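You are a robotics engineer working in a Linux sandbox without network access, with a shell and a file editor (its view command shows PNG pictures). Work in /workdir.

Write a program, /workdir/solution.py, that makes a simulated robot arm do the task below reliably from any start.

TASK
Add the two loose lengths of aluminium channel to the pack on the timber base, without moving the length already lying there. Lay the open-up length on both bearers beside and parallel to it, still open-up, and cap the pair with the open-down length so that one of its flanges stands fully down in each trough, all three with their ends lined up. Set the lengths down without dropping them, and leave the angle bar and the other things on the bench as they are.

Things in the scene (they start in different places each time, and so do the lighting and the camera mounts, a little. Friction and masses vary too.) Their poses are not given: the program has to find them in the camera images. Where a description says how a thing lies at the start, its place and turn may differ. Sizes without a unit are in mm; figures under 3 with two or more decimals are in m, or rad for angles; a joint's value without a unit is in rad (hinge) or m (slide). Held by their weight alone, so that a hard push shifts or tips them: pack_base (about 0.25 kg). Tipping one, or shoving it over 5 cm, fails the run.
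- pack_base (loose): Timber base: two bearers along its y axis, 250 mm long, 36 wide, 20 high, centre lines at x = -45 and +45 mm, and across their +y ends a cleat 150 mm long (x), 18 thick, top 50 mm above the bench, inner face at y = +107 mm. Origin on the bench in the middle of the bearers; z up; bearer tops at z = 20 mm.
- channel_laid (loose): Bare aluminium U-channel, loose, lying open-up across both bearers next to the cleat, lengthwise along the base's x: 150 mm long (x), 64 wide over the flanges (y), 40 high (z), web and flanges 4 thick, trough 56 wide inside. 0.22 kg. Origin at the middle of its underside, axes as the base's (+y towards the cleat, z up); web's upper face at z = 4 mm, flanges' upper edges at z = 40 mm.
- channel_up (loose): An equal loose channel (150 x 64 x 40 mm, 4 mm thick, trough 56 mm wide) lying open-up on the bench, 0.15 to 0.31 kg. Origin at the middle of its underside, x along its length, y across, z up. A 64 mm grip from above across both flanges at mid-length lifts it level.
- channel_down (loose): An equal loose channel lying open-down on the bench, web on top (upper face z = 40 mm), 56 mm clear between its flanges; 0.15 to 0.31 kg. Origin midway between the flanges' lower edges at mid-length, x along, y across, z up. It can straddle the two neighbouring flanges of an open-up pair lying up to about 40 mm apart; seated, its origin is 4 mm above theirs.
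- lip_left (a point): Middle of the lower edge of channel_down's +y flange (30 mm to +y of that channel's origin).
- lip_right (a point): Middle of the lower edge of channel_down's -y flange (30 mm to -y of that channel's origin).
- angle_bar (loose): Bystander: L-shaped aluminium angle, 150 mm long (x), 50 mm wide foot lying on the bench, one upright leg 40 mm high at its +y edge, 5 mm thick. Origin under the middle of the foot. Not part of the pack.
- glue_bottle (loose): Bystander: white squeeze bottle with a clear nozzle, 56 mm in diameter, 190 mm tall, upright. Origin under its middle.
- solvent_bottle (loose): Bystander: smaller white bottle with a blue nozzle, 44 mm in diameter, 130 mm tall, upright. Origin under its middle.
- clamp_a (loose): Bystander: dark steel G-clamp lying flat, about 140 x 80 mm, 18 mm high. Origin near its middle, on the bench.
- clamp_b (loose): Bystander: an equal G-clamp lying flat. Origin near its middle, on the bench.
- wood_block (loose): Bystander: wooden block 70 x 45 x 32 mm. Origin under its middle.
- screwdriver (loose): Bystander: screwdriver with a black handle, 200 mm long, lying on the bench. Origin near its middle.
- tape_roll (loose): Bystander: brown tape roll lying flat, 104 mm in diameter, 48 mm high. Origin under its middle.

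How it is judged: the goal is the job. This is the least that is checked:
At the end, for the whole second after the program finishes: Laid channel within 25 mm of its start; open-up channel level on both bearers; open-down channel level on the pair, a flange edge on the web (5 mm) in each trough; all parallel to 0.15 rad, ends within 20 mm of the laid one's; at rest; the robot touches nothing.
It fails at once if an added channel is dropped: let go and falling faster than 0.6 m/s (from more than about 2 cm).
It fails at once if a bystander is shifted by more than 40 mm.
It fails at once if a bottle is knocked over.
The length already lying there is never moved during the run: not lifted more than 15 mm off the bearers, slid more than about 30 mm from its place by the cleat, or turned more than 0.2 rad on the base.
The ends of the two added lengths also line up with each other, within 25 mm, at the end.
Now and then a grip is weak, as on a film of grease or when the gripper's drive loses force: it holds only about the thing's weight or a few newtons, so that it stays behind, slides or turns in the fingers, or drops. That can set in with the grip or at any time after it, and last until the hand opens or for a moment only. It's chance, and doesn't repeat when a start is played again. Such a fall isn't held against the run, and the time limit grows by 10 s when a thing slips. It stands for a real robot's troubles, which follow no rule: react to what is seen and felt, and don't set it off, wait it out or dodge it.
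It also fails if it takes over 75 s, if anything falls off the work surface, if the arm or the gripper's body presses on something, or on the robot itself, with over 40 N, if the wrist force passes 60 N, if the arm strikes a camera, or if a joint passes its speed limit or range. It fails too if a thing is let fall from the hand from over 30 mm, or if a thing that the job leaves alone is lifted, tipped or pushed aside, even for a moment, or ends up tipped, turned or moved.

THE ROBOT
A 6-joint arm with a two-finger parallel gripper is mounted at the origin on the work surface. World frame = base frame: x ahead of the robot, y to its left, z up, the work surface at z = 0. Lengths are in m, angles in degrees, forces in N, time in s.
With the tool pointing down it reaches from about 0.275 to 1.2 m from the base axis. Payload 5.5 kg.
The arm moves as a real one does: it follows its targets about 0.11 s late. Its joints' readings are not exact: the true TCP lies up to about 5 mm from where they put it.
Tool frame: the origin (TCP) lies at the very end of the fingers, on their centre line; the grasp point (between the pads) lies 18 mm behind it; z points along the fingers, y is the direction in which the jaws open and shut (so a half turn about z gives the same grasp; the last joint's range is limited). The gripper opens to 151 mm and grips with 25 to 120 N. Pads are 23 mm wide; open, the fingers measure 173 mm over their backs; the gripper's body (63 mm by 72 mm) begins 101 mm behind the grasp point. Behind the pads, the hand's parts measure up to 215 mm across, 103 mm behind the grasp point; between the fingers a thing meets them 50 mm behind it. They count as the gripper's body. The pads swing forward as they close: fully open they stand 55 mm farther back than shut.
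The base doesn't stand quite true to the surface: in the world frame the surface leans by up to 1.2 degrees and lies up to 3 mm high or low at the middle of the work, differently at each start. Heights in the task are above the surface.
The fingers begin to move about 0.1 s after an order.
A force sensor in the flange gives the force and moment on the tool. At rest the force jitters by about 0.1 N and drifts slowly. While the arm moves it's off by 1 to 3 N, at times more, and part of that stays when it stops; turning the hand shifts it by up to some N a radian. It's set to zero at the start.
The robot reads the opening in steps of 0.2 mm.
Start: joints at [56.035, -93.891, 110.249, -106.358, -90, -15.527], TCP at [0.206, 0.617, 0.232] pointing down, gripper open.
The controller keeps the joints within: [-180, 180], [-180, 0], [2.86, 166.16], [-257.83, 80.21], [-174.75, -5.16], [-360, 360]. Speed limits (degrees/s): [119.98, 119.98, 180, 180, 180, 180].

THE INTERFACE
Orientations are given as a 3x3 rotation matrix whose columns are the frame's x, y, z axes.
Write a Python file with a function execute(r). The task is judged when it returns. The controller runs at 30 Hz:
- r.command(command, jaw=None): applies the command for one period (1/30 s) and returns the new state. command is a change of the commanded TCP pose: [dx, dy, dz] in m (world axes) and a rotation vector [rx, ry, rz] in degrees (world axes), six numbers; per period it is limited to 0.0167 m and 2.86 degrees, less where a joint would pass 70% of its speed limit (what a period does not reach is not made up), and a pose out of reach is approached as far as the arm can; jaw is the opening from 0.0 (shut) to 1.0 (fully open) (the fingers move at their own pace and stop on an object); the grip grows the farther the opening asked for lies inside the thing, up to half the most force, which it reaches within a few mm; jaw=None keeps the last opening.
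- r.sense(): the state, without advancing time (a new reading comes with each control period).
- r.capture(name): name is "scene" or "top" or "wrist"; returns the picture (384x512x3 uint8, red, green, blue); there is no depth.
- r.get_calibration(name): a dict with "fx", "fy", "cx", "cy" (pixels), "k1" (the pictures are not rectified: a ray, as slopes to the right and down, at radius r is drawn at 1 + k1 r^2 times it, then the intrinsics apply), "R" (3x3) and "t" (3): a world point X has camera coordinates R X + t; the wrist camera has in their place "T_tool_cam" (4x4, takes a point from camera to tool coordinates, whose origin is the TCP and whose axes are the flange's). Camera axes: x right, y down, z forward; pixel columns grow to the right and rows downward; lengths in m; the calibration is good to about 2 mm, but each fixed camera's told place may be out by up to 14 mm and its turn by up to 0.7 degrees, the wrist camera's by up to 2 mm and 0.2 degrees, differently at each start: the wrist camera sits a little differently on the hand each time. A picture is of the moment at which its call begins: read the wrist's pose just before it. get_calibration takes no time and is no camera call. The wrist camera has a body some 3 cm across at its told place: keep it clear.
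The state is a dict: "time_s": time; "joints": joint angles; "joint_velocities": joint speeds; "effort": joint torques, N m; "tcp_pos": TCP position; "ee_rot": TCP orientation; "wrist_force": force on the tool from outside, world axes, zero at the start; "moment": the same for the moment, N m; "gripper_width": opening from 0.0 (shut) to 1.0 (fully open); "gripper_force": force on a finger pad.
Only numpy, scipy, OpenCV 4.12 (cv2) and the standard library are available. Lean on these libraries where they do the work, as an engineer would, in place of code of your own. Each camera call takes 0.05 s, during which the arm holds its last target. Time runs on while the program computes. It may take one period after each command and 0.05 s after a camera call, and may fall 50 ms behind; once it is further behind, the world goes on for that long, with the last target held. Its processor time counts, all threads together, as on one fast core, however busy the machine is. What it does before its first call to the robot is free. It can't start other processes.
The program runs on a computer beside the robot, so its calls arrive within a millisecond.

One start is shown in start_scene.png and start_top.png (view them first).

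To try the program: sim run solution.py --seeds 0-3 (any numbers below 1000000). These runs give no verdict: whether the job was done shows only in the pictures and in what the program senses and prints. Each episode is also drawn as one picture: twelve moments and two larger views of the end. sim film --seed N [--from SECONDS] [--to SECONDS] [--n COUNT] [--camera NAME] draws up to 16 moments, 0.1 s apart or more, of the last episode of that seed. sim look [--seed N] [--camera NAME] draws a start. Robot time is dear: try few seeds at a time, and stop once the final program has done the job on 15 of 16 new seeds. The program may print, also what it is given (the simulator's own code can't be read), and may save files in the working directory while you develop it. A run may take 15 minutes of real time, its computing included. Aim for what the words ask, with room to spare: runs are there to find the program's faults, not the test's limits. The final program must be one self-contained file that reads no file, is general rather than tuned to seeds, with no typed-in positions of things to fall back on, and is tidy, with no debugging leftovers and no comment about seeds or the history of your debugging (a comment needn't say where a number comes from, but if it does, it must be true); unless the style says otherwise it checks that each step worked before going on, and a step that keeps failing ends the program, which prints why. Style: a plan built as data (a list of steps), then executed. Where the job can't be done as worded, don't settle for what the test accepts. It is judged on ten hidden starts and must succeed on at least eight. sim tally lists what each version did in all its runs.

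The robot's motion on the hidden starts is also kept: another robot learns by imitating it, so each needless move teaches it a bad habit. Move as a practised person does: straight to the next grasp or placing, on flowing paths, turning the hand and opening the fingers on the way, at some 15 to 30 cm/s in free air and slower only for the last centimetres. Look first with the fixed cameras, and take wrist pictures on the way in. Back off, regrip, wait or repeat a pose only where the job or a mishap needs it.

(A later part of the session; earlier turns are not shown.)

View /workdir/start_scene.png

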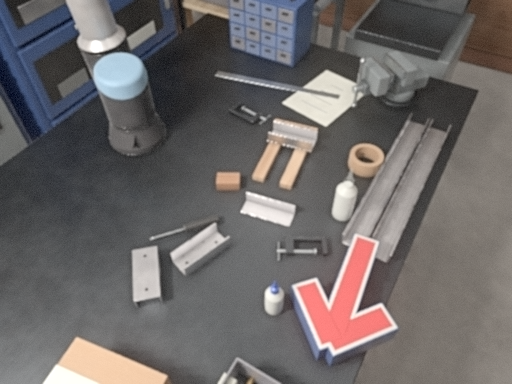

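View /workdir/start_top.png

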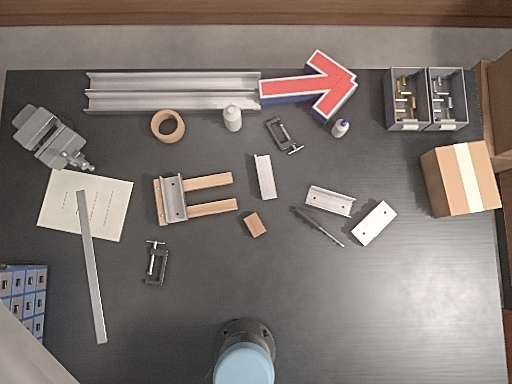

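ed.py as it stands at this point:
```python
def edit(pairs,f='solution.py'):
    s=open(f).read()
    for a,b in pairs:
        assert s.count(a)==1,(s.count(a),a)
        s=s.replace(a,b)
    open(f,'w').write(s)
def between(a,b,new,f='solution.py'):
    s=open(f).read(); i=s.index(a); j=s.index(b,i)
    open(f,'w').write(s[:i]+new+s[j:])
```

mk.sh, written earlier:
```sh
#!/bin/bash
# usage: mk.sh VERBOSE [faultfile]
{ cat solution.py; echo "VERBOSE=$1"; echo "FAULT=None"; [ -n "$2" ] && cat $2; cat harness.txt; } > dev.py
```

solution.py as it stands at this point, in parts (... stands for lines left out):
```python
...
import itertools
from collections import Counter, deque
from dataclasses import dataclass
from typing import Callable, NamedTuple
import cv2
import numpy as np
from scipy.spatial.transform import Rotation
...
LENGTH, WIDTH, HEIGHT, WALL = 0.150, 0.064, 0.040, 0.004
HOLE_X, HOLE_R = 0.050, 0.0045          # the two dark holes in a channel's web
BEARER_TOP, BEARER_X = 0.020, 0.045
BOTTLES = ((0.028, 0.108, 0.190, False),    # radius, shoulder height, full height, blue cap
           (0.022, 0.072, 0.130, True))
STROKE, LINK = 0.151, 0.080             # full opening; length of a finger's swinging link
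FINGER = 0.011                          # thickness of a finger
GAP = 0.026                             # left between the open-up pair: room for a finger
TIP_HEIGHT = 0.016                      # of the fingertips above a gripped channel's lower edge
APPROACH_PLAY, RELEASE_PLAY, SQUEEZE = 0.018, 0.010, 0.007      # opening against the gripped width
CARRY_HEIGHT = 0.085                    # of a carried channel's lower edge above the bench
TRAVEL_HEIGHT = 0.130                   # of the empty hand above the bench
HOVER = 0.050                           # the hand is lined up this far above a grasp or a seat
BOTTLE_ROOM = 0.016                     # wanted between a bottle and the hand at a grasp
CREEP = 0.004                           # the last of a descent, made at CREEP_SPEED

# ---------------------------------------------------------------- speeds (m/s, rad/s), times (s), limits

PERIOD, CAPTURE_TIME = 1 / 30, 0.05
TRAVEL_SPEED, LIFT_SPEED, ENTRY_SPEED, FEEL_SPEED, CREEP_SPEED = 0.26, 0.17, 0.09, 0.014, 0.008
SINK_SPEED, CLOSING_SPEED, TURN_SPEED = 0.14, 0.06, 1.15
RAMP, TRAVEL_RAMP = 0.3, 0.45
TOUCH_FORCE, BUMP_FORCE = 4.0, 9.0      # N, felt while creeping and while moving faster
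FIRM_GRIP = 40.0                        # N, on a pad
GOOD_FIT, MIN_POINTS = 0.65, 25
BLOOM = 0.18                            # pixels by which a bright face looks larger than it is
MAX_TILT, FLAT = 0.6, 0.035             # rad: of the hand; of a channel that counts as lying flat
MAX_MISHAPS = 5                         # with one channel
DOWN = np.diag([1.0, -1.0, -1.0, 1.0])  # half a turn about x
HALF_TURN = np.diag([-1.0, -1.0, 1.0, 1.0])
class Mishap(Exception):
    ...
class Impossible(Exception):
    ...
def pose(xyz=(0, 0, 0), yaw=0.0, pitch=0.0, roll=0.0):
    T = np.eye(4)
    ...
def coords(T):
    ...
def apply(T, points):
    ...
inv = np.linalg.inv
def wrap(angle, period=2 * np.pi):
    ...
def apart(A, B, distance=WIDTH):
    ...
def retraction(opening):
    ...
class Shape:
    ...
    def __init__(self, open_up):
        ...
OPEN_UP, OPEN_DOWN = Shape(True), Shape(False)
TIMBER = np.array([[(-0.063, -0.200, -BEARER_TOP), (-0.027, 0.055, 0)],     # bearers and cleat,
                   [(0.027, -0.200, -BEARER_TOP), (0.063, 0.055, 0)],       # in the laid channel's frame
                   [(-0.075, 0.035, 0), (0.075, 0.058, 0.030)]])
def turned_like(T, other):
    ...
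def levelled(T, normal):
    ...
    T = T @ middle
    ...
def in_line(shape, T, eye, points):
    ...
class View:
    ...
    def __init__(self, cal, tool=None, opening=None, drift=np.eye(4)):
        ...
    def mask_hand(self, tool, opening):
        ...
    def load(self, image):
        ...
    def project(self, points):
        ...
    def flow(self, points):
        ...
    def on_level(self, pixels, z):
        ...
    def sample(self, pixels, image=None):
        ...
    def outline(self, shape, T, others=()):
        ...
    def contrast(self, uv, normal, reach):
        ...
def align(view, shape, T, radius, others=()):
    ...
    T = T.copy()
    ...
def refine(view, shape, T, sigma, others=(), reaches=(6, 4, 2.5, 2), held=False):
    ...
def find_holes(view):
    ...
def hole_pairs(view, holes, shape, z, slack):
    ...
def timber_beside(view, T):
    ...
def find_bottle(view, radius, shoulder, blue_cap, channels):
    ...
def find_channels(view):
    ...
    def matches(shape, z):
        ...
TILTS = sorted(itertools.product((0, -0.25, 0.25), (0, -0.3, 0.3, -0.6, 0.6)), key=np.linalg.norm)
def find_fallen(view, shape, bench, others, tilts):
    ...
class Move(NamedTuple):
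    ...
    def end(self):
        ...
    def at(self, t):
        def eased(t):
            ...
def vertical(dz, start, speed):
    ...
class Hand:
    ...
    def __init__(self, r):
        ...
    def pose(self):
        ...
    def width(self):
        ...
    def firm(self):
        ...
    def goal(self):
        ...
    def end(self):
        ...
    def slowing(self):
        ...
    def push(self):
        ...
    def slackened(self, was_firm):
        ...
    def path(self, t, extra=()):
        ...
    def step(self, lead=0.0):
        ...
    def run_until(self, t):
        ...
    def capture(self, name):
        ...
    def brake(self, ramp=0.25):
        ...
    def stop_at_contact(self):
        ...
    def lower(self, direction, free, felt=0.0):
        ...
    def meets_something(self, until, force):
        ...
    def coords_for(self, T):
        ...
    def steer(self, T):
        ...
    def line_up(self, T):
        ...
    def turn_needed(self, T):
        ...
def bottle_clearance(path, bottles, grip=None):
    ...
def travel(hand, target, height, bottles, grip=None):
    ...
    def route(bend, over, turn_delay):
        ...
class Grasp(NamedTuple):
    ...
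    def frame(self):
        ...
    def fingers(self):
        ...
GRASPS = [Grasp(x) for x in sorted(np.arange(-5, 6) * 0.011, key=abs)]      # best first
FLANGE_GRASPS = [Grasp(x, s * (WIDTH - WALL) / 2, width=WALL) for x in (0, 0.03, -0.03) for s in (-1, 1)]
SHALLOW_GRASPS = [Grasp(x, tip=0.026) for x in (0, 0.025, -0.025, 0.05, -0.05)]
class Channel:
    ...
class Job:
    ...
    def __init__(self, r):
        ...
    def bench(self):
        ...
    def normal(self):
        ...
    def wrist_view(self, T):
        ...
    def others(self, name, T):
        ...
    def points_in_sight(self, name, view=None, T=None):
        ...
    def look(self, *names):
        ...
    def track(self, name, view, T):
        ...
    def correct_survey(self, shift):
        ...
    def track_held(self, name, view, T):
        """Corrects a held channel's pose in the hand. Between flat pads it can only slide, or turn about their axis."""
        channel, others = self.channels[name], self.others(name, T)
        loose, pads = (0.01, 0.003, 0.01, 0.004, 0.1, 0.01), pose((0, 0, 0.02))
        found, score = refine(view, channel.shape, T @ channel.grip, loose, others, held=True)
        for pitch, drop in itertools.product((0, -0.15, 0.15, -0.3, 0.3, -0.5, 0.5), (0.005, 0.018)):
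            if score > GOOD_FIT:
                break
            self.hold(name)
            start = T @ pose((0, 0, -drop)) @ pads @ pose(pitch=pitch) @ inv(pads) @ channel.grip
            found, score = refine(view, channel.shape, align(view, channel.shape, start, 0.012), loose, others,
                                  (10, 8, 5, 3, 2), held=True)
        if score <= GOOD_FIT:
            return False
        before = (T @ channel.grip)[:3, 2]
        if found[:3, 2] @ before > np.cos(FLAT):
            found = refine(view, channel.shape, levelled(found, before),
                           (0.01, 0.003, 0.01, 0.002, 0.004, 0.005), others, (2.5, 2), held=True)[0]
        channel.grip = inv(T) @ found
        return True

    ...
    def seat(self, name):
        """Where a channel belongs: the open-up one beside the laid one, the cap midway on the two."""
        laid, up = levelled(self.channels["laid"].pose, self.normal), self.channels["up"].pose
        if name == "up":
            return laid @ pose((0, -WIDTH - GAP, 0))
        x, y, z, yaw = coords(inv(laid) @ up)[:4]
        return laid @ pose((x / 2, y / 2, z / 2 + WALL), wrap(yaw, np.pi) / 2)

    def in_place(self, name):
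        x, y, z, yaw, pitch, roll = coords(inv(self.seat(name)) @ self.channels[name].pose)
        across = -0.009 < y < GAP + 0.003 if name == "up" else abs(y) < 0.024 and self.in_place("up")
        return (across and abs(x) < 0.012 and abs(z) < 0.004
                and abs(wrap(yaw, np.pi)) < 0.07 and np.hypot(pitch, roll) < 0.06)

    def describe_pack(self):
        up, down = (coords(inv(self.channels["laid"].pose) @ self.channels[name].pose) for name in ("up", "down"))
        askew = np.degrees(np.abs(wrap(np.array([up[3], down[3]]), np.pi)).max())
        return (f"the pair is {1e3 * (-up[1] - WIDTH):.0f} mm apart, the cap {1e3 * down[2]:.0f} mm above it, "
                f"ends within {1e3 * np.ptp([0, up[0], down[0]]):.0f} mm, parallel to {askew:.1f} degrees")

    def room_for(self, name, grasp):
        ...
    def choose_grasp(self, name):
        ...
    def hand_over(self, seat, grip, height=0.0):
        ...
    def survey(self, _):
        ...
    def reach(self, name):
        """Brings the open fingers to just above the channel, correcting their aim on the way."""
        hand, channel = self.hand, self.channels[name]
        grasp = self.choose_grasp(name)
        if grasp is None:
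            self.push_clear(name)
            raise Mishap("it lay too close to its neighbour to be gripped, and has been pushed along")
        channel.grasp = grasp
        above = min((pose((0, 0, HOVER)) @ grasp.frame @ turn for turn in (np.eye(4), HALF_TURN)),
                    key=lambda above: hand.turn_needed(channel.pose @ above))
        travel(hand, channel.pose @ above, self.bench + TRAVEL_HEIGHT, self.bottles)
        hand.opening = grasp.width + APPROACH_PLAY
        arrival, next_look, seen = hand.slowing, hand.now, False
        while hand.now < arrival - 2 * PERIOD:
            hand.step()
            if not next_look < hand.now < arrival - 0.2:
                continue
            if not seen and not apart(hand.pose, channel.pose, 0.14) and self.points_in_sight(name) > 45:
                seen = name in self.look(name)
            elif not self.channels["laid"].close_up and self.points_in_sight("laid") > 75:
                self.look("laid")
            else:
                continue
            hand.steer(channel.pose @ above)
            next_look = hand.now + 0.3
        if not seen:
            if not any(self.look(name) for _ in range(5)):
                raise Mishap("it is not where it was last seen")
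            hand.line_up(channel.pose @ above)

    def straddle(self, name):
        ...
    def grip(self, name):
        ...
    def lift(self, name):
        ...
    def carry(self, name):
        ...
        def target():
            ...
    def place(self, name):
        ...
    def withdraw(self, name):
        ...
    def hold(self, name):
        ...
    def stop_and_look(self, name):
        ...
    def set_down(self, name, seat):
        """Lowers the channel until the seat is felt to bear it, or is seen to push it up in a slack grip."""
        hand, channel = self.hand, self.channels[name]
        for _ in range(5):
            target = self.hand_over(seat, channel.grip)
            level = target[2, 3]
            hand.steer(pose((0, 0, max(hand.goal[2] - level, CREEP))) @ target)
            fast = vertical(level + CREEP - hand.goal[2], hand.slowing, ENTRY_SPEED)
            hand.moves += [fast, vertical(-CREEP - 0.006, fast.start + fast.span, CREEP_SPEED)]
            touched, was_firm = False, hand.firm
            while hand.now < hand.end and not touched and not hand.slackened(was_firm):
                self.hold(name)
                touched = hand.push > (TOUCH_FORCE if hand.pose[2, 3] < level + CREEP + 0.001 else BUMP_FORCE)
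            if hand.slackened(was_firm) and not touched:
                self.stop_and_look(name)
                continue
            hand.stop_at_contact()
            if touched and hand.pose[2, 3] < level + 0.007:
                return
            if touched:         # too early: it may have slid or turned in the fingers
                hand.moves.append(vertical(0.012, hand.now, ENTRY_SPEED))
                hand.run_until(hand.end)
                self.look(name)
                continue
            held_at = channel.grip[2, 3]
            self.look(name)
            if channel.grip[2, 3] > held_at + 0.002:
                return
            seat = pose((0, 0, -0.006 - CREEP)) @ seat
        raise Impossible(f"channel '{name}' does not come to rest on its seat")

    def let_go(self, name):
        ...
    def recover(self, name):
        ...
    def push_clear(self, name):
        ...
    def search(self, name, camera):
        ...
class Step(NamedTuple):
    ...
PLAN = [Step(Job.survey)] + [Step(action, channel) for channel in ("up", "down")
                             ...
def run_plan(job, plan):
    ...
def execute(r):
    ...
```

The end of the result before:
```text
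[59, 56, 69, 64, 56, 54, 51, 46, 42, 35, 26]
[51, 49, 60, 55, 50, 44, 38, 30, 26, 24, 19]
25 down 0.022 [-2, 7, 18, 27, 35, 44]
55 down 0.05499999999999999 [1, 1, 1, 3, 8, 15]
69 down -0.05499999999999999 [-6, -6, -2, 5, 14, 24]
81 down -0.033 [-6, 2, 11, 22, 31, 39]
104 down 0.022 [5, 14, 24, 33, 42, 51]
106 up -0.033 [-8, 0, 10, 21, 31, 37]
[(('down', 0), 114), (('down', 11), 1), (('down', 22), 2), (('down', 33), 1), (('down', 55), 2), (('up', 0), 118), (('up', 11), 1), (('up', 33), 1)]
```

```bash
cd /workdir && python3 - <<'E'
from ed import *
edit([("""                                  (10, 8, 5, 3, 2), held=True)
        if score <= GOOD_FIT:
""","""                                  (10, 8, 5, 3, 2), held=True)
            between_pads = abs(inv(T) @ found - channel.grip)[1, 3] < 0.004
            score = (score - 0.1) * between_pads        # one of many guesses has to fit all the better
        if score <= GOOD_FIT:
"""),
("""        above = min((pose((0, 0, HOVER)) @ grasp.frame @ turn for turn in (np.eye(4), HALF_TURN)),
                    key=lambda above: hand.turn_needed(channel.pose @ above))
""","""        # The nearer way round, unless that would leave most of the channel out of the wrist camera's sight.
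        above = min((pose((0, 0, HOVER)) @ grasp.frame @ turn for turn in (np.eye(4), HALF_TURN)),
                    key=lambda above: hand.turn_needed(channel.pose @ above) + np.pi * (inv(above)[0, 3] < -0.025))
""")])
E
./mk.sh 1; sim run dev.py --seeds 55 2>&1 | tail -70
```

```text
seed 55: ran (19.75 s, 0.1 s of it while the program computed)
  peaks (forces smoothed over 0.04 s; joint_speed as a share of its limit): {'wrist_N': 10.29, 'joint_speed': 0.55}
  printed:
    0.00 survey None
    [array([542.9, 413.9,  19.2,  -6.5,   0. ,  -0. ]), array([ 527. , -349.6,   -0.2, -152.2,   -0. ,    0. ]), array([610.3,  47. ,   0.3, -94. ,   0. ,  -0. ])] [array([712.3,  40.2,   0. ]), array([ 678.3, -306.9,    0. ])]
    0.00 reach up
       3.90 track up True 49 0.97 [ 540.9 -358.4    1.6 -151.7   -0.1    0.1] hand [ 486.9 -228.4  138.5   33.3]
    4.10 straddle up
       4.52 track up True 86 0.94 [ 540.  -356.3    4.  -152.    -0.8    0.2] hand [ 540.2 -356.5   56.9   28.4]
    4.88 grip up
    5.35 lift up
       5.80 track_held up True 0 0.94 [   0.5   -0.1   -9.6 -179.9   -0.1    0. ] hand [ 539.7 -355.8   38.3   28. ]
    5.80 carry up
       8.52 track_held up True 0 0.85 [   0.4   -0.1   -9.9 -179.9   -0.1    0. ] hand [546.  265.1  95.3  -3.9]
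       8.52 track laid True 79 0.91 [554.6 409.6  19.2  -5.8   0.3  -0.6] hand [546.  265.1  95.3  -3.9]
    8.52 place up
       8.87 track_held up True 0 0.89 [   0.4   -0.1  -10.1 -180.    -0.2    0. ] hand [545.5 318.6  75.5  -5.9]
       8.87 track laid True 62 0.91 [554.6 410.5  17.3  -5.8   0.4  -0.6] hand [545.5 318.6  75.5  -5.9]
       contact 9.57 dF 7.7 above plan 1.6
    9.73 withdraw up
       10.18 track up True 76 0.84 [545.5 320.8  19.3 174.1  -0.5   0.6] hand [545.  321.1  55.7  -5.8]
       10.18 track laid True 59 0.91 [554.6 410.7  17.   -5.7   0.4  -0.6] hand [545.  321.1  55.7  -5.8]
    10.18 reach down
       11.47 track down True 84 0.99 [623.8  41.2   2.  -93.7  -0.7  -0.4] hand [578.9 167.7 127.3  18.7]
    12.20 straddle down
       12.62 track down True 66 0.95 [622.6  41.5   0.5 -93.6  -0.7  -0.4] hand [620.4 -11.8  57.8  85.7]
    12.98 grip down
    13.45 lift down
       13.90 track_held down True 0 0.94 [  55.2    0.1   -9.5 -179.9   -0.     0. ] hand [618.8 -13.2  35.6  86.4]
    13.90 carry down
       15.85 track_held down True 0 0.88 [  55.4    0.    -9.3 -180.    -0.1    0. ] hand [607.5 303.7 161.4 160.7]
    16.28 place down
       16.70 track_held down True 0 0.91 [  55.5   -0.1   -9.  -179.9   -0.1    0. ] hand [605.3 360.6  76.3 174.1]
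       contact 17.30 dF 7.0 above plan 2.3
    17.47 withdraw down
       17.92 track down True 66 0.90 [550.5 365.6  23.7  -5.9   0.3  -0.7] hand [605.1 360.   58.6 174.1]
       17.92 track up True 35 0.94 [545.2 320.8  19.8 174.   -0.3   0.7] hand [605.1 360.   58.6 174.1]
       17.92 track laid True 33 0.88 [554.3 409.8  18.1  -5.8   0.3  -0.7] hand [605.1 360.   58.6 174.1]
    Done: the pair is 25 mm apart, the cap 5 mm above it, ends within 1 mm, parallel to 0.2 degrees.
     rel up [ -0.1 -89.5   0.7 179.8   0.    0. ]
     rel down [  0.6 -44.4   5.1  -0.1  -0.   -0. ]
     bottles 2 hand clearance 11 residual [ 0.2  0.1 -0.  -0.  -0.   0. ]
      data/run028.pk
seed 55 drawn, picture: /workdir/pics/film_29_55.png
1 run
```

View /workdir/pics/film_29_55.png

```bash
cd /workdir && awk 'length>120' solution.py; python3 -m pyflakes solution.py 2>&1 | head; sim run solution.py --seeds 2000-2003 2>&1 | tail -40
```

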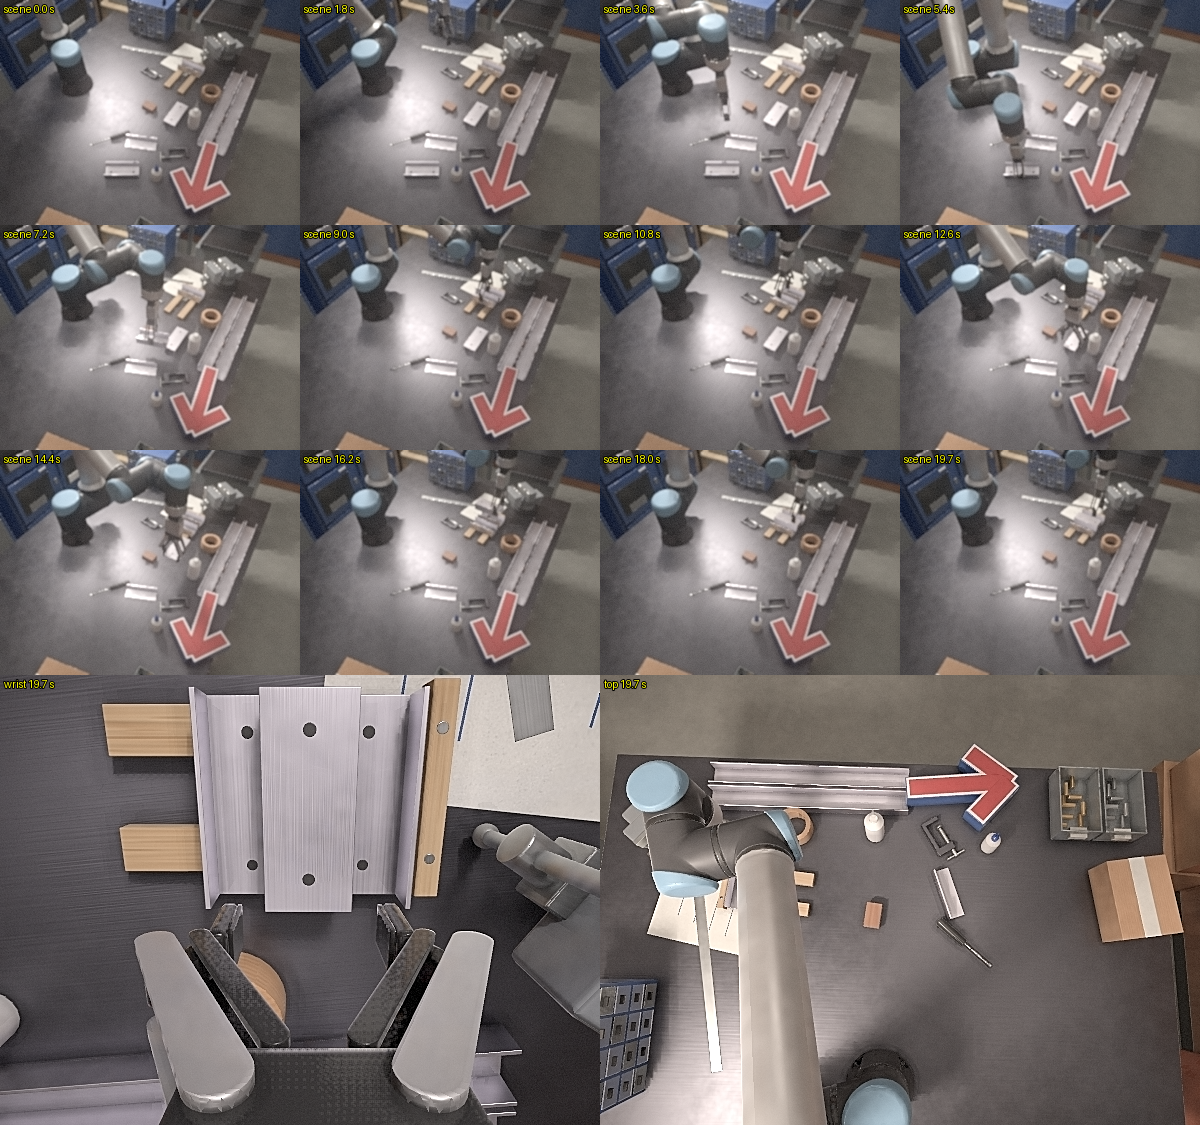

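```text
seed 2000: ran (18.43 s, 0.18 s of it while the program computed)
  peaks (forces smoothed over 0.04 s; joint_speed as a share of its limit): {'wrist_N': 13.36, 'joint_speed': 0.29}
  printed:
    Step 'lift' (down): the grip went slack.
    Done: the pair is 26 mm apart, the cap 7 mm above it, ends within 0 mm, parallel to 0.2 degrees.
seed 2001: ran (19.41 s, 0.16 s of it while the program computed)
  peaks (forces smoothed over 0.04 s; joint_speed as a share of its limit): {'wrist_N': 20.14, 'joint_speed': 0.32}
  printed:
    Done: the pair is 26 mm apart, the cap 7 mm above it, ends within 1 mm, parallel to 0.1 degrees.
seed 2002: ran (17.77 s, 0.16 s of it while the program computed)
  peaks (forces smoothed over 0.04 s; joint_speed as a share of its limit): {'wrist_N': 10.56, 'joint_speed': 0.31}
  printed:
    Done: the pair is 27 mm apart, the cap 7 mm above it, ends within 0 mm, parallel to 0.3 degrees.
seed 2003: ran (18.38 s, 0.2 s of it while the program computed)
  peaks (forces smoothed over 0.04 s; joint_speed as a share of its limit): {'wrist_N': 11.95, 'joint_speed': 0.28}
  printed:
    Done: the pair is 26 mm apart, the cap 5 mm above it, ends within 0 mm, parallel to 0.1 degrees.
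seed 2000 drawn, picture: /workdir/pics/film_33_2000.png
seed 2001 drawn, picture: /workdir/pics/film_33_2001.png
seed 2002 drawn, picture: /workdir/pics/film_33_2002.png
seed 2003 drawn, picture: /workdir/pics/film_33_2003.png
4 run
```

```bash
cd /workdir && sim tally | tail -4; grep -h "above plan" $(ls -tr /tmp/bash_jobs.*/*/stdout) 2>/dev/null | tail -60 | awk '{print $4, $7}' | tr '\n' ';'; echo; sim run dev.py --seeds 2001 2>&1 | tail -50
```

```bash
cd /workdir && cat > ends.py <<'E'
import cv2,sys,numpy as np
ims=[cv2.resize(cv2.imread(f)[675:],(900,338),interpolation=cv2.INTER_AREA) for f in sys.argv[1:]]
for a,f in zip(ims,sys.argv[1:]): cv2.putText(a,f[-8:-4],(200,20),0,.6,(0,255,0),2)
while len(ims)%2: ims.append(ims[0]*0)
cv2.imwrite('e.png',np.vstack([np.hstack(ims[i:i+2]) for i in range(0,len(ims),2)]))
E
python3 ends.py pics/film_33_200*.png
```

View /workdir/e.png

```text
version 13, dev.py: 1 runs, on seeds 31; peak wrist force 10 N, highest fall 0 mm, largest shift of a thing to be left alone 0 mm
version 14, dev.py: 3 runs, on seeds 50,55,81; peak wrist force 13 N, highest fall 7 mm, largest shift of a thing to be left alone 0 mm
version 15, dev.py: 1 runs, on seeds 55; peak wrist force 10 N, highest fall 0 mm, largest shift of a thing to be left alone 0 mm
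version 16, solution.py as it stands: 4 runs, on seeds 2000-2003; peak wrist force 20 N, highest fall 0 mm, largest shift of a thing to be left alone 0 mm

seed 2001: ran (19.53 s, 0.12 s of it while the program computed)
  peaks (forces smoothed over 0.04 s; joint_speed as a share of its limit): {'wrist_N': 17.04, 'joint_speed': 0.32}
  printed:
    0.00 survey None
    [array([434.9, 463.3,  19. ,  10.7,   0. ,  -0. ]), array([477.7, -55. ,   0. , -47.2,   0. ,  -0. ]), array([ 576.9, -357.8,    2. ,  -45.1,   -0.1,   -0. ])] [array([708.4, 104. ,   0. ]), array([ 732.5, -344.3,    0. ])]
    0.00 reach up
       0.85 track laid True 86 0.78 [442.3 451.9  10.6   9.8   0.7  -0.7] hand [240.6 530.7 232.1  79.4]
       2.87 track up True 49 0.90 [479.6 -74.5  -0.9 -47.1  -0.2  -1. ] hand [445.1  33.1 119.3 123.8]
    3.00 straddle up
       3.42 track up True 84 0.92 [478.2 -73.1  -1.7 -47.9  -0.5  -1.1] hand [479.6 -72.2  53.3 132.7]
    3.78 grip up
    4.25 lift up
       4.70 track_held up True 0 0.89 [  0.9   1.1  -8.2 179.9  -0.   -0. ] hand [477.9 -72.8  32.8 132.1]
    4.70 carry up
       6.52 track_held up True 0 0.77 [  0.9   1.1  -8.2 180.   -0.1  -0. ] hand [ 461.1  313.9   84.8 -176.9]
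       6.52 track laid True 75 0.84 [443.9 454.6   9.3  10.3   0.7  -1. ] hand [ 461.1  313.9   84.8 -176.9]
    6.52 place up
       6.87 track_held up True 0 0.81 [  0.8   1.1  -8.4 180.   -0.2  -0. ] hand [ 460.6  366.5   63.9 -170. ]
       6.87 track laid True 57 0.89 [444.3 454.7   6.   10.1   0.7  -1.1] hand [ 460.6  366.5   63.9 -170. ]
       contact 7.37 dF 14.6 above plan 4.2
    7.53 withdraw up
       7.98 track up True 76 0.76 [460.6 366.   12.4   9.8   0.4  -1.1] hand [ 460.6  367.3   45.8 -169.9]
       7.98 track laid True 55 0.91 [444.3 455.4   6.5  10.2   0.5  -1.1] hand [ 460.6  367.3   45.8 -169.9]
       8.07 track up True 81 0.77 [460.9 366.1  11.9   9.9   0.3  -1.2] hand [ 461.   367.5   60.6 -169.9]
       8.07 track laid True 48 0.91 [444.6 455.1   6.4  10.1   0.3  -1.2] hand [ 461.   367.5   60.6 -169.9]
    8.07 reach down
       11.08 track down True 48 0.94 [ 573.4 -377.6    4.4  -45.9   -0.7   -0.9] hand [ 570.7 -323.8   99.9  138.8]
    11.25 straddle down
       11.47 track down True 79 0.96 [ 573.1 -375.7    4.3  -45.6   -0.8   -0.9] hand [ 573.9 -375.7   63.3  134.3]
    11.97 grip down
    12.43 lift down
       12.88 track_held down True 0 0.91 [  0.5   1.1  -9.2 179.9   0.    0. ] hand [ 572.8 -375.2   38.6  134.4]
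    12.88 carry down
       15.53 track_held down True 0 0.87 [  0.4   1.3  -9.3 179.8  -0.    0. ] hand [482.1 222.   80.5 176.6]
    16.00 place down
       16.42 track_held down True 0 0.84 [  0.3   1.2  -9.4 179.7  -0.1   0. ] hand [ 453.1  411.6   66.5 -169.9]
       contact 17.12 dF 8.6 above plan 1.5
    17.28 withdraw down
       17.73 track down True 67 0.75 [453.1 411.2  15.4  10.1   0.3  -1.1] hand [ 452.7  412.    49.6 -169.8]
       17.73 track up True 36 0.83 [460.8 365.8  11.4   9.8   0.3  -1.1] hand [ 452.7  412.    49.6 -169.8]
       17.73 track laid True 43 0.72 [444.6 454.9   7.   10.2   0.3  -1.1] hand [ 452.7  412.    49.6 -169.8]
    Done: the pair is 27 mm apart, the cap 8 mm above it, ends within 1 mm, parallel to 0.4 degrees.
     rel up [  0.1 -90.7   2.6  -0.4   0.   -0. ]
     rel down [  0.5 -44.7   7.5  -0.1  -0.    0. ]
     bottles 2 hand clearance 66 residual [ 0.2  0.1  0.1 -0.  -0.   0. ]
      data/run029.pk
seed 2001 drawn, picture: /workdir/pics/film_34_2001.png
1 run
```

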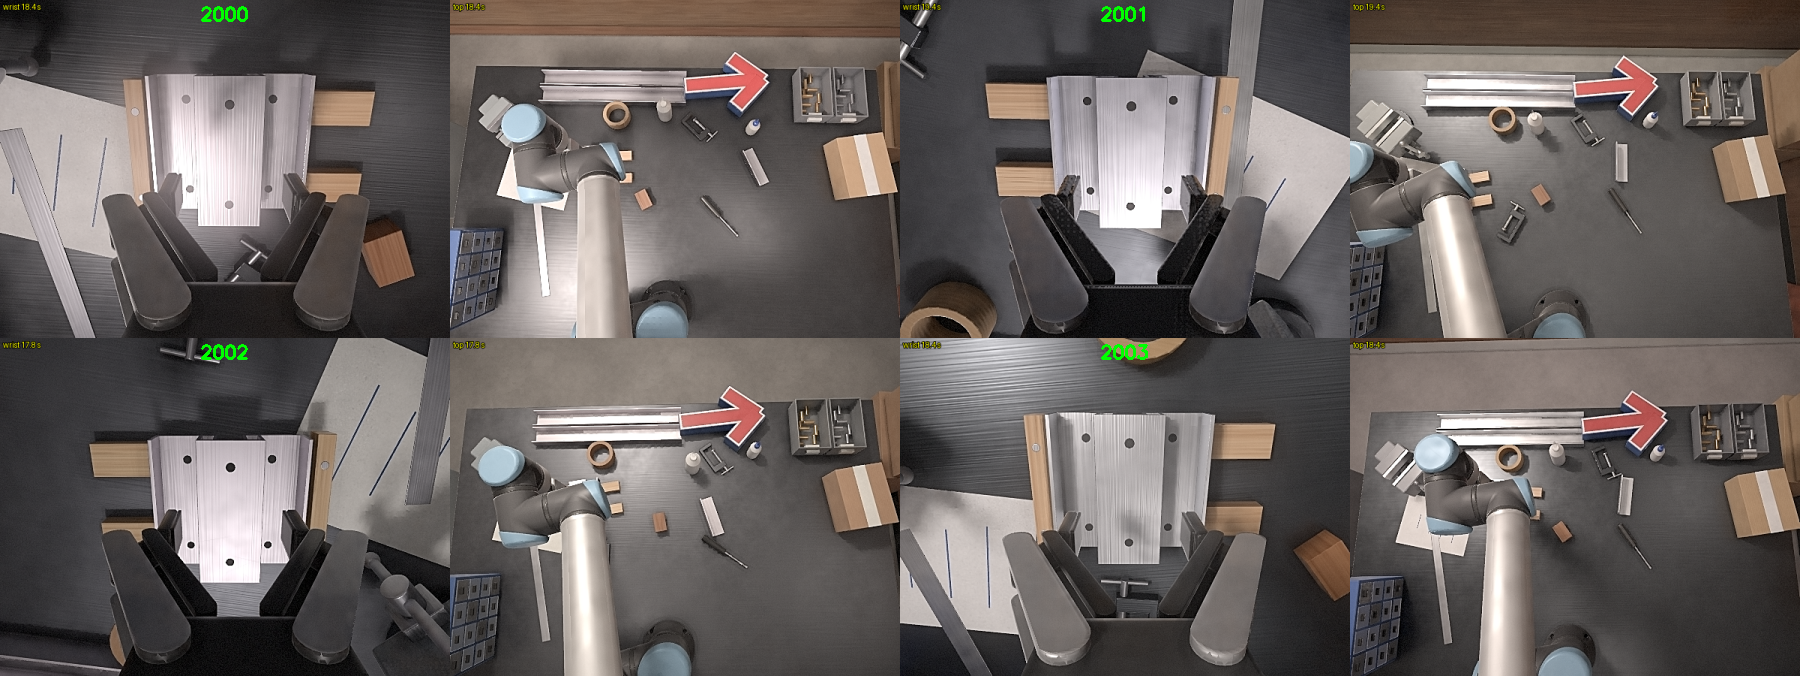

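```bash
cd /workdir && cat > t9.py <<'E'
import pickle
from solution import *
def P_(s): T=np.eye(4);T[:3,:3]=s['ee_rot'];T[:3,3]=s['tcp_pos'];return T@DOWN
for k in range(13,30):
    D=pickle.load(open(f'data/run{k:03d}.pk','rb'));L=D['log'];out=[]
    for i in range(1,len(L)):
        if L[i][1]>L[i-1][1]+.05 and L[i-1][2]['gripper_force']>40 and L[i][2]['tcp_pos'][1]>.15:
            t=L[i][2]['time_s'];S=[s for s in D['shots'] if s[1]['time_s']<t and s[3]]
            n,s,im,f=S[-1]
            if len(f)<2: continue
            H=P_(L[i-1][2])@inv(P_(s))@f[0][1]
            up=f[0][0]; r=(inv(f[1][1])@H)[2,3]*1e3-(0 if up else 4)
            out.append(('up' if up else 'dn',round(r,1)))
    print(k,out)
E
python3 t9.py
```

```text
13 [('up', np.float64(2.6)), ('dn', np.float64(-3.2))]
14 [('up', np.float64(2.3))]
15 [('up', np.float64(0.4))]
16 []
17 []
18 [('up', np.float64(2.8))]
19 []
20 [('up', np.float64(0.7))]
21 [('up', np.float64(0.8))]
22 [('up', np.float64(65.5))]
23 [('up', np.float64(29.9))]
24 [('up', np.float64(0.2)), ('dn', np.float64(1.1))]
25 [('up', np.float64(1.6))]
26 [('up', np.float64(1.4))]
27 [('dn', np.float64(4.2))]
28 [('up', np.float64(1.6))]
29 [('up', np.float64(4.2))]
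```

```bash
cd /workdir && python3 - <<'E'
from ed import *
edit([("CREEP = 0.004 ","CREEP = 0.006 "),
("0.09, 0.014, 0.008","0.09, 0.014, 0.009"),
("z / 2 + WALL","z + WALL"),
("abs(z) < 0.004\n","abs(z) < 0.007\n"),
("hand.pose[2, 3] < level + 0.007:","hand.pose[2, 3] < level + CREEP + 0.003:"),
("the cap {1e3 * down[2]:.0f} mm above it, \"\n","the cap {1e3 * (down - up)[2]:.0f} mm above it, \"\n"),
])
E
awk 'length>120' solution.py; sim run solution.py --seeds 2010-2013 2>&1 | grep -v drawn; python3 ends.py $(ls -t pics/film_*_201[0-3].png | head -4 | sort)
```

View /workdir/e.png

```text
seed 2010: ran (20.91 s, 0.17 s of it while the program computed)
  peaks (forces smoothed over 0.04 s; joint_speed as a share of its limit): {'wrist_N': 11.93, 'joint_speed': 0.43}
  printed:
    Done: the pair is 27 mm apart, the cap 5 mm above it, ends within 0 mm, parallel to 0.5 degrees.
seed 2011: ran (21.04 s, 0.17 s of it while the program computed)
  peaks (forces smoothed over 0.04 s; joint_speed as a share of its limit): {'wrist_N': 11.84, 'joint_speed': 0.36}
  printed:
    Done: the pair is 26 mm apart, the cap 5 mm above it, ends within 0 mm, parallel to 0.3 degrees.
seed 2012: ran (19.77 s, 0.12 s of it while the program computed)
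  peaks (forces smoothed over 0.04 s; joint_speed as a share of its limit): {'wrist_N': 11.0, 'joint_speed': 0.33}
  printed:
    Done: the pair is 26 mm apart, the cap 4 mm above it, ends within 1 mm, parallel to 0.2 degrees.
seed 2013: ran (19.93 s, 0.17 s of it while the program computed)
  peaks (forces smoothed over 0.04 s; joint_speed as a share of its limit): {'wrist_N': 11.31, 'joint_speed': 0.33}
  printed:
    Done: the pair is 26 mm apart, the cap 4 mm above it, ends within 0 mm, parallel to 0.1 degrees.
4 run
```

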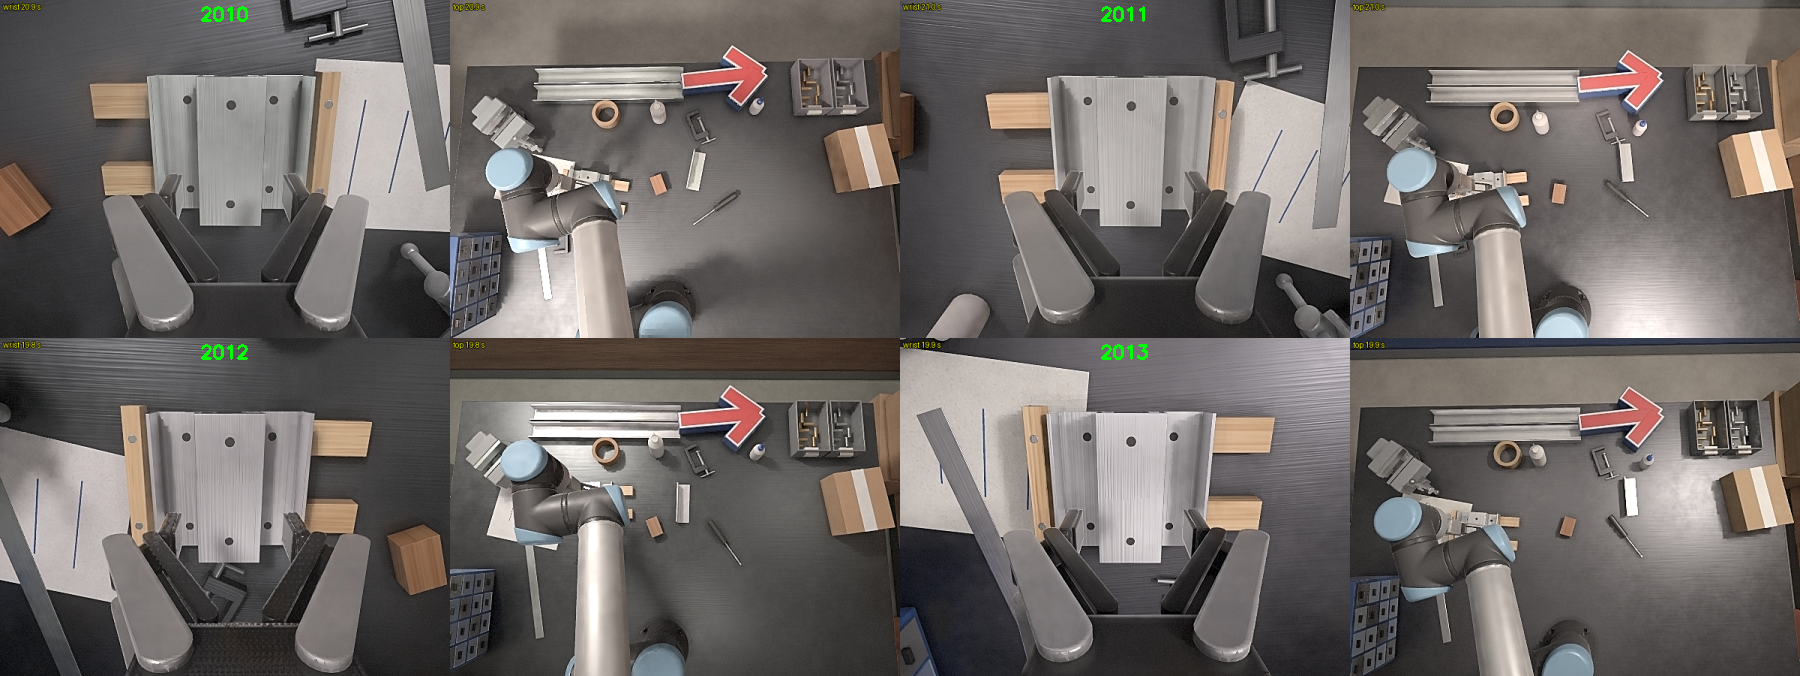

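```bash
cd /workdir && sim run solution.py --seeds 2014-2017 2>&1 | grep -v drawn; python3 ends.py $(ls -t pics/film_*_201[4-7].png | head -4 | sort)
```

View /workdir/e.png

```text
seed 2014: ran (19.71 s, 0.16 s of it while the program computed)
  peaks (forces smoothed over 0.04 s; joint_speed as a share of its limit): {'wrist_N': 10.66, 'joint_speed': 0.31}
  printed:
    Done: the pair is 26 mm apart, the cap 4 mm above it, ends within 0 mm, parallel to 0.3 degrees.
seed 2015: ran (17.67 s, 0.13 s of it while the program computed)
  peaks (forces smoothed over 0.04 s; joint_speed as a share of its limit): {'wrist_N': 12.98, 'joint_speed': 0.38}
  printed:
    Done: the pair is 26 mm apart, the cap 5 mm above it, ends within 1 mm, parallel to 0.9 degrees.
seed 2016: ran (16.46 s, 0.24 s of it while the program computed)
  peaks (forces smoothed over 0.04 s; joint_speed as a share of its limit): {'wrist_N': 12.57, 'joint_speed': 0.59}
  printed:
    Done: the pair is 26 mm apart, the cap 5 mm above it, ends within 1 mm, parallel to 0.1 degrees.
seed 2017: ran (19.3 s, 0.2 s of it while the program computed)
  peaks (forces smoothed over 0.04 s; joint_speed as a share of its limit): {'wrist_N': 11.4, 'joint_speed': 0.31}
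  printed:
    Done: the pair is 26 mm apart, the cap 4 mm above it, ends within 0 mm, parallel to 0.2 degrees.
4 run
```

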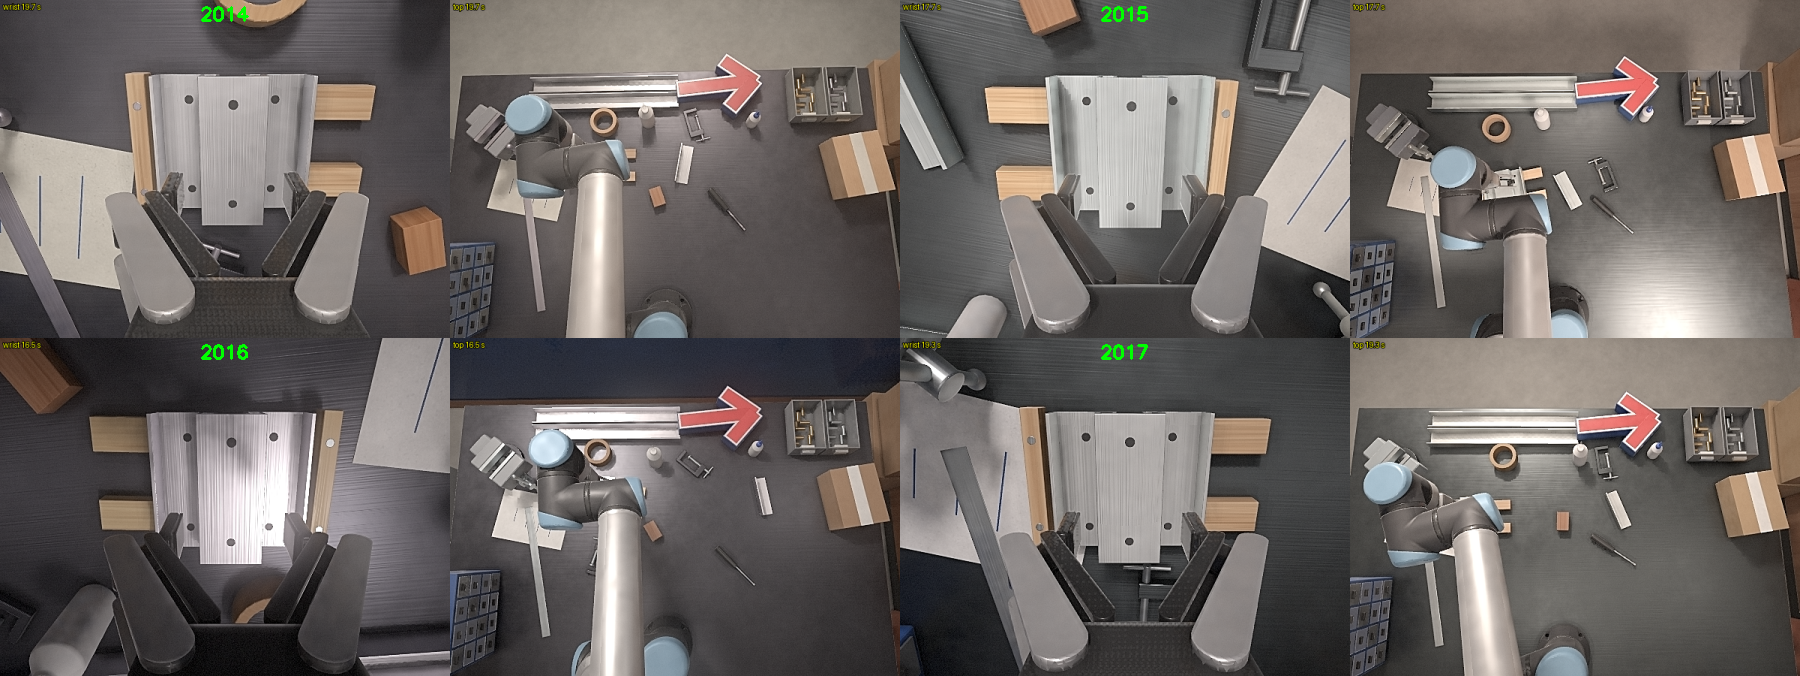

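```bash
cd /workdir && sim run solution.py --seeds 2018-2021 2>&1 | grep -v drawn; python3 ends.py $(ls -t pics/film_*_20{18,19,20,21}.png | head -4 | sort)
```

View /workdir/e.png

```text
seed 2018: ran (20.79 s, 0.26 s of it while the program computed)
  peaks (forces smoothed over 0.04 s; joint_speed as a share of its limit): {'wrist_N': 12.43, 'joint_speed': 0.34}
  printed:
    Done: the pair is 26 mm apart, the cap 5 mm above it, ends within 0 mm, parallel to 0.3 degrees.
seed 2019: ran (17.06 s, 0.12 s of it while the program computed)
  peaks (forces smoothed over 0.04 s; joint_speed as a share of its limit): {'wrist_N': 11.42, 'joint_speed': 0.34}
  printed:
    Done: the pair is 26 mm apart, the cap 3 mm above it, ends within 1 mm, parallel to 0.1 degrees.
seed 2020: ran (19.6 s, 0.17 s of it while the program computed)
  peaks (forces smoothed over 0.04 s; joint_speed as a share of its limit): {'wrist_N': 12.76, 'joint_speed': 0.52}
  printed:
    Done: the pair is 26 mm apart, the cap 4 mm above it, ends within 0 mm, parallel to 0.2 degrees.
seed 2021: ran (17.81 s, 0.17 s of it while the program computed)
  peaks (forces smoothed over 0.04 s; joint_speed as a share of its limit): {'wrist_N': 12.6, 'joint_speed': 0.52}
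  printed:
    Done: the pair is 26 mm apart, the cap 4 mm above it, ends within 1 mm, parallel to 0.4 degrees.
4 run
```

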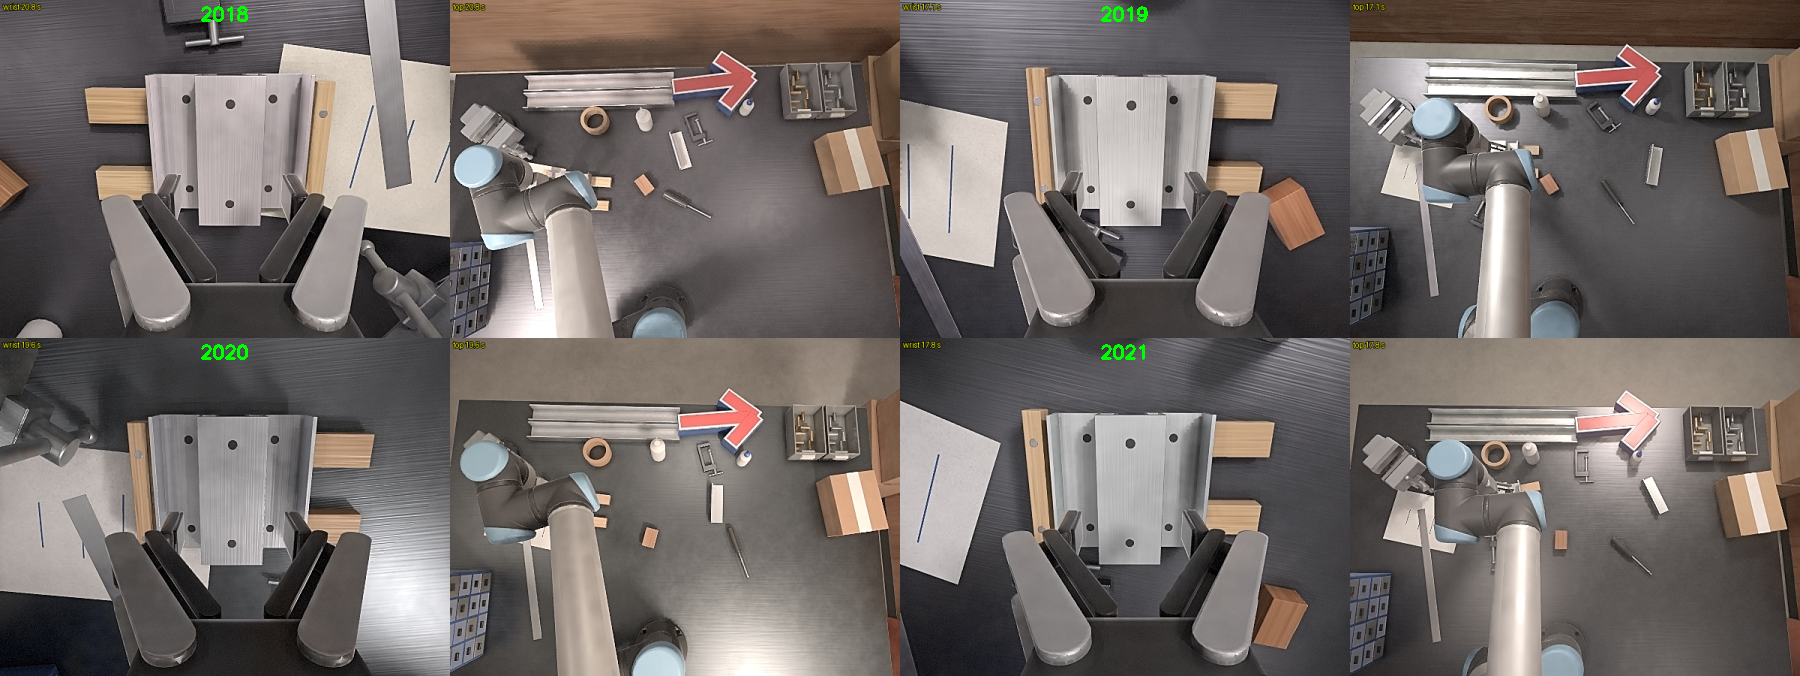

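```bash
cd /workdir && sim run solution.py --seeds 2022-2025 2>&1 | grep -v drawn; python3 ends.py $(ls -t pics/film_*_202[2-5].png | head -4 | sort); sim tally | tail -5; grep -nE "seed|open\(|pickle|TODO|debug" solution.py; grep -n "print" solution.py
```

View /workdir/e.png

```text
seed 2022: ran (18.02 s, 0.17 s of it while the program computed)
  peaks (forces smoothed over 0.04 s; joint_speed as a share of its limit): {'wrist_N': 11.67, 'joint_speed': 0.32}
  printed:
    Done: the pair is 27 mm apart, the cap 4 mm above it, ends within 0 mm, parallel to 0.2 degrees.
seed 2023: ran (20.43 s, 0.17 s of it while the program computed)
  peaks (forces smoothed over 0.04 s; joint_speed as a share of its limit): {'wrist_N': 11.65, 'joint_speed': 0.38}
  printed:
    Done: the pair is 26 mm apart, the cap 5 mm above it, ends within 0 mm, parallel to 0.2 degrees.
seed 2024: ran (17.12 s, 0.17 s of it while the program computed)
  peaks (forces smoothed over 0.04 s; joint_speed as a share of its limit): {'wrist_N': 12.98, 'joint_speed': 0.28}
  printed:
    Done: the pair is 25 mm apart, the cap 3 mm above it, ends within 1 mm, parallel to 0.2 degrees.
seed 2025: ran (19.57 s, 0.19 s of it while the program computed)
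  peaks (forces smoothed over 0.04 s; joint_speed as a share of its limit): {'wrist_N': 11.33, 'joint_speed': 0.35}
  printed:
    Done: the pair is 26 mm apart, the cap 3 mm above it, ends within 1 mm, parallel to 0.3 degrees.
4 run
version 13, dev.py: 1 runs, on seeds 31; peak wrist force 10 N, highest fall 0 mm, largest shift of a thing to be left alone 0 mm
version 14, dev.py: 3 runs, on seeds 50,55,81; peak wrist force 13 N, highest fall 7 mm, largest shift of a thing to be left alone 0 mm
version 15, dev.py: 2 runs, on seeds 55,2001; peak wrist force 17 N, highest fall 0 mm, largest shift of a thing to be left alone 0 mm
version 16, solution.py: 4 runs, on seeds 2000-2003; peak wrist force 20 N, highest fall 0 mm, largest shift of a thing to be left alone 0 mm
version 17, solution.py as it stands: 16 runs, on seeds 2010-2025; peak wrist force 13 N, highest fall 0 mm, largest shift of a thing to be left alone 0 mm
1143:            print(f"Step '{action.__name__}'{f' ({name})' if name else ''}: {mishap}.")
1156:        print(f"Done: {job.describe_pack()}.")
1158:        print(f"Stopped: {reason}.")
```

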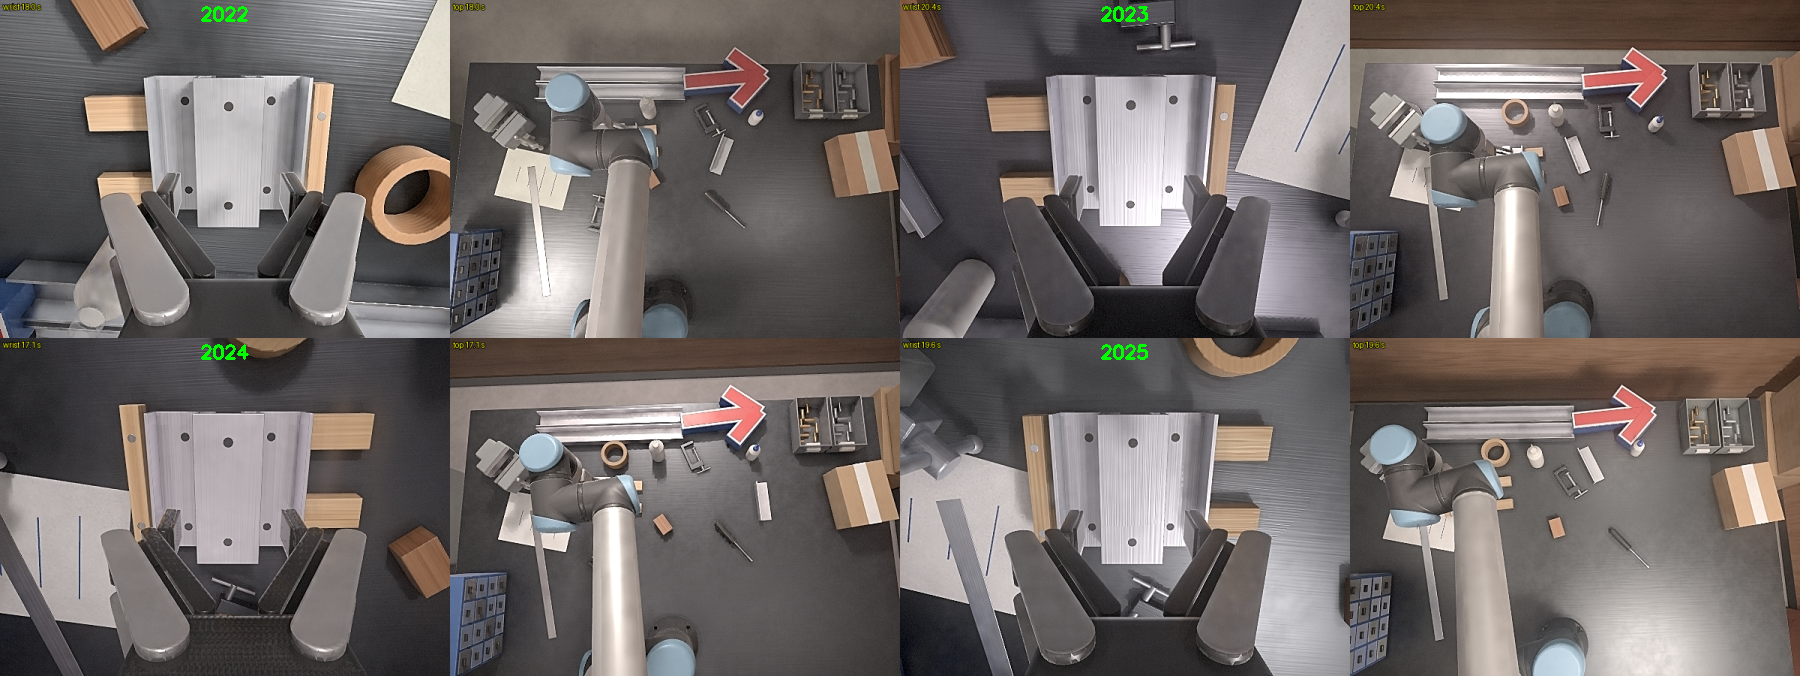

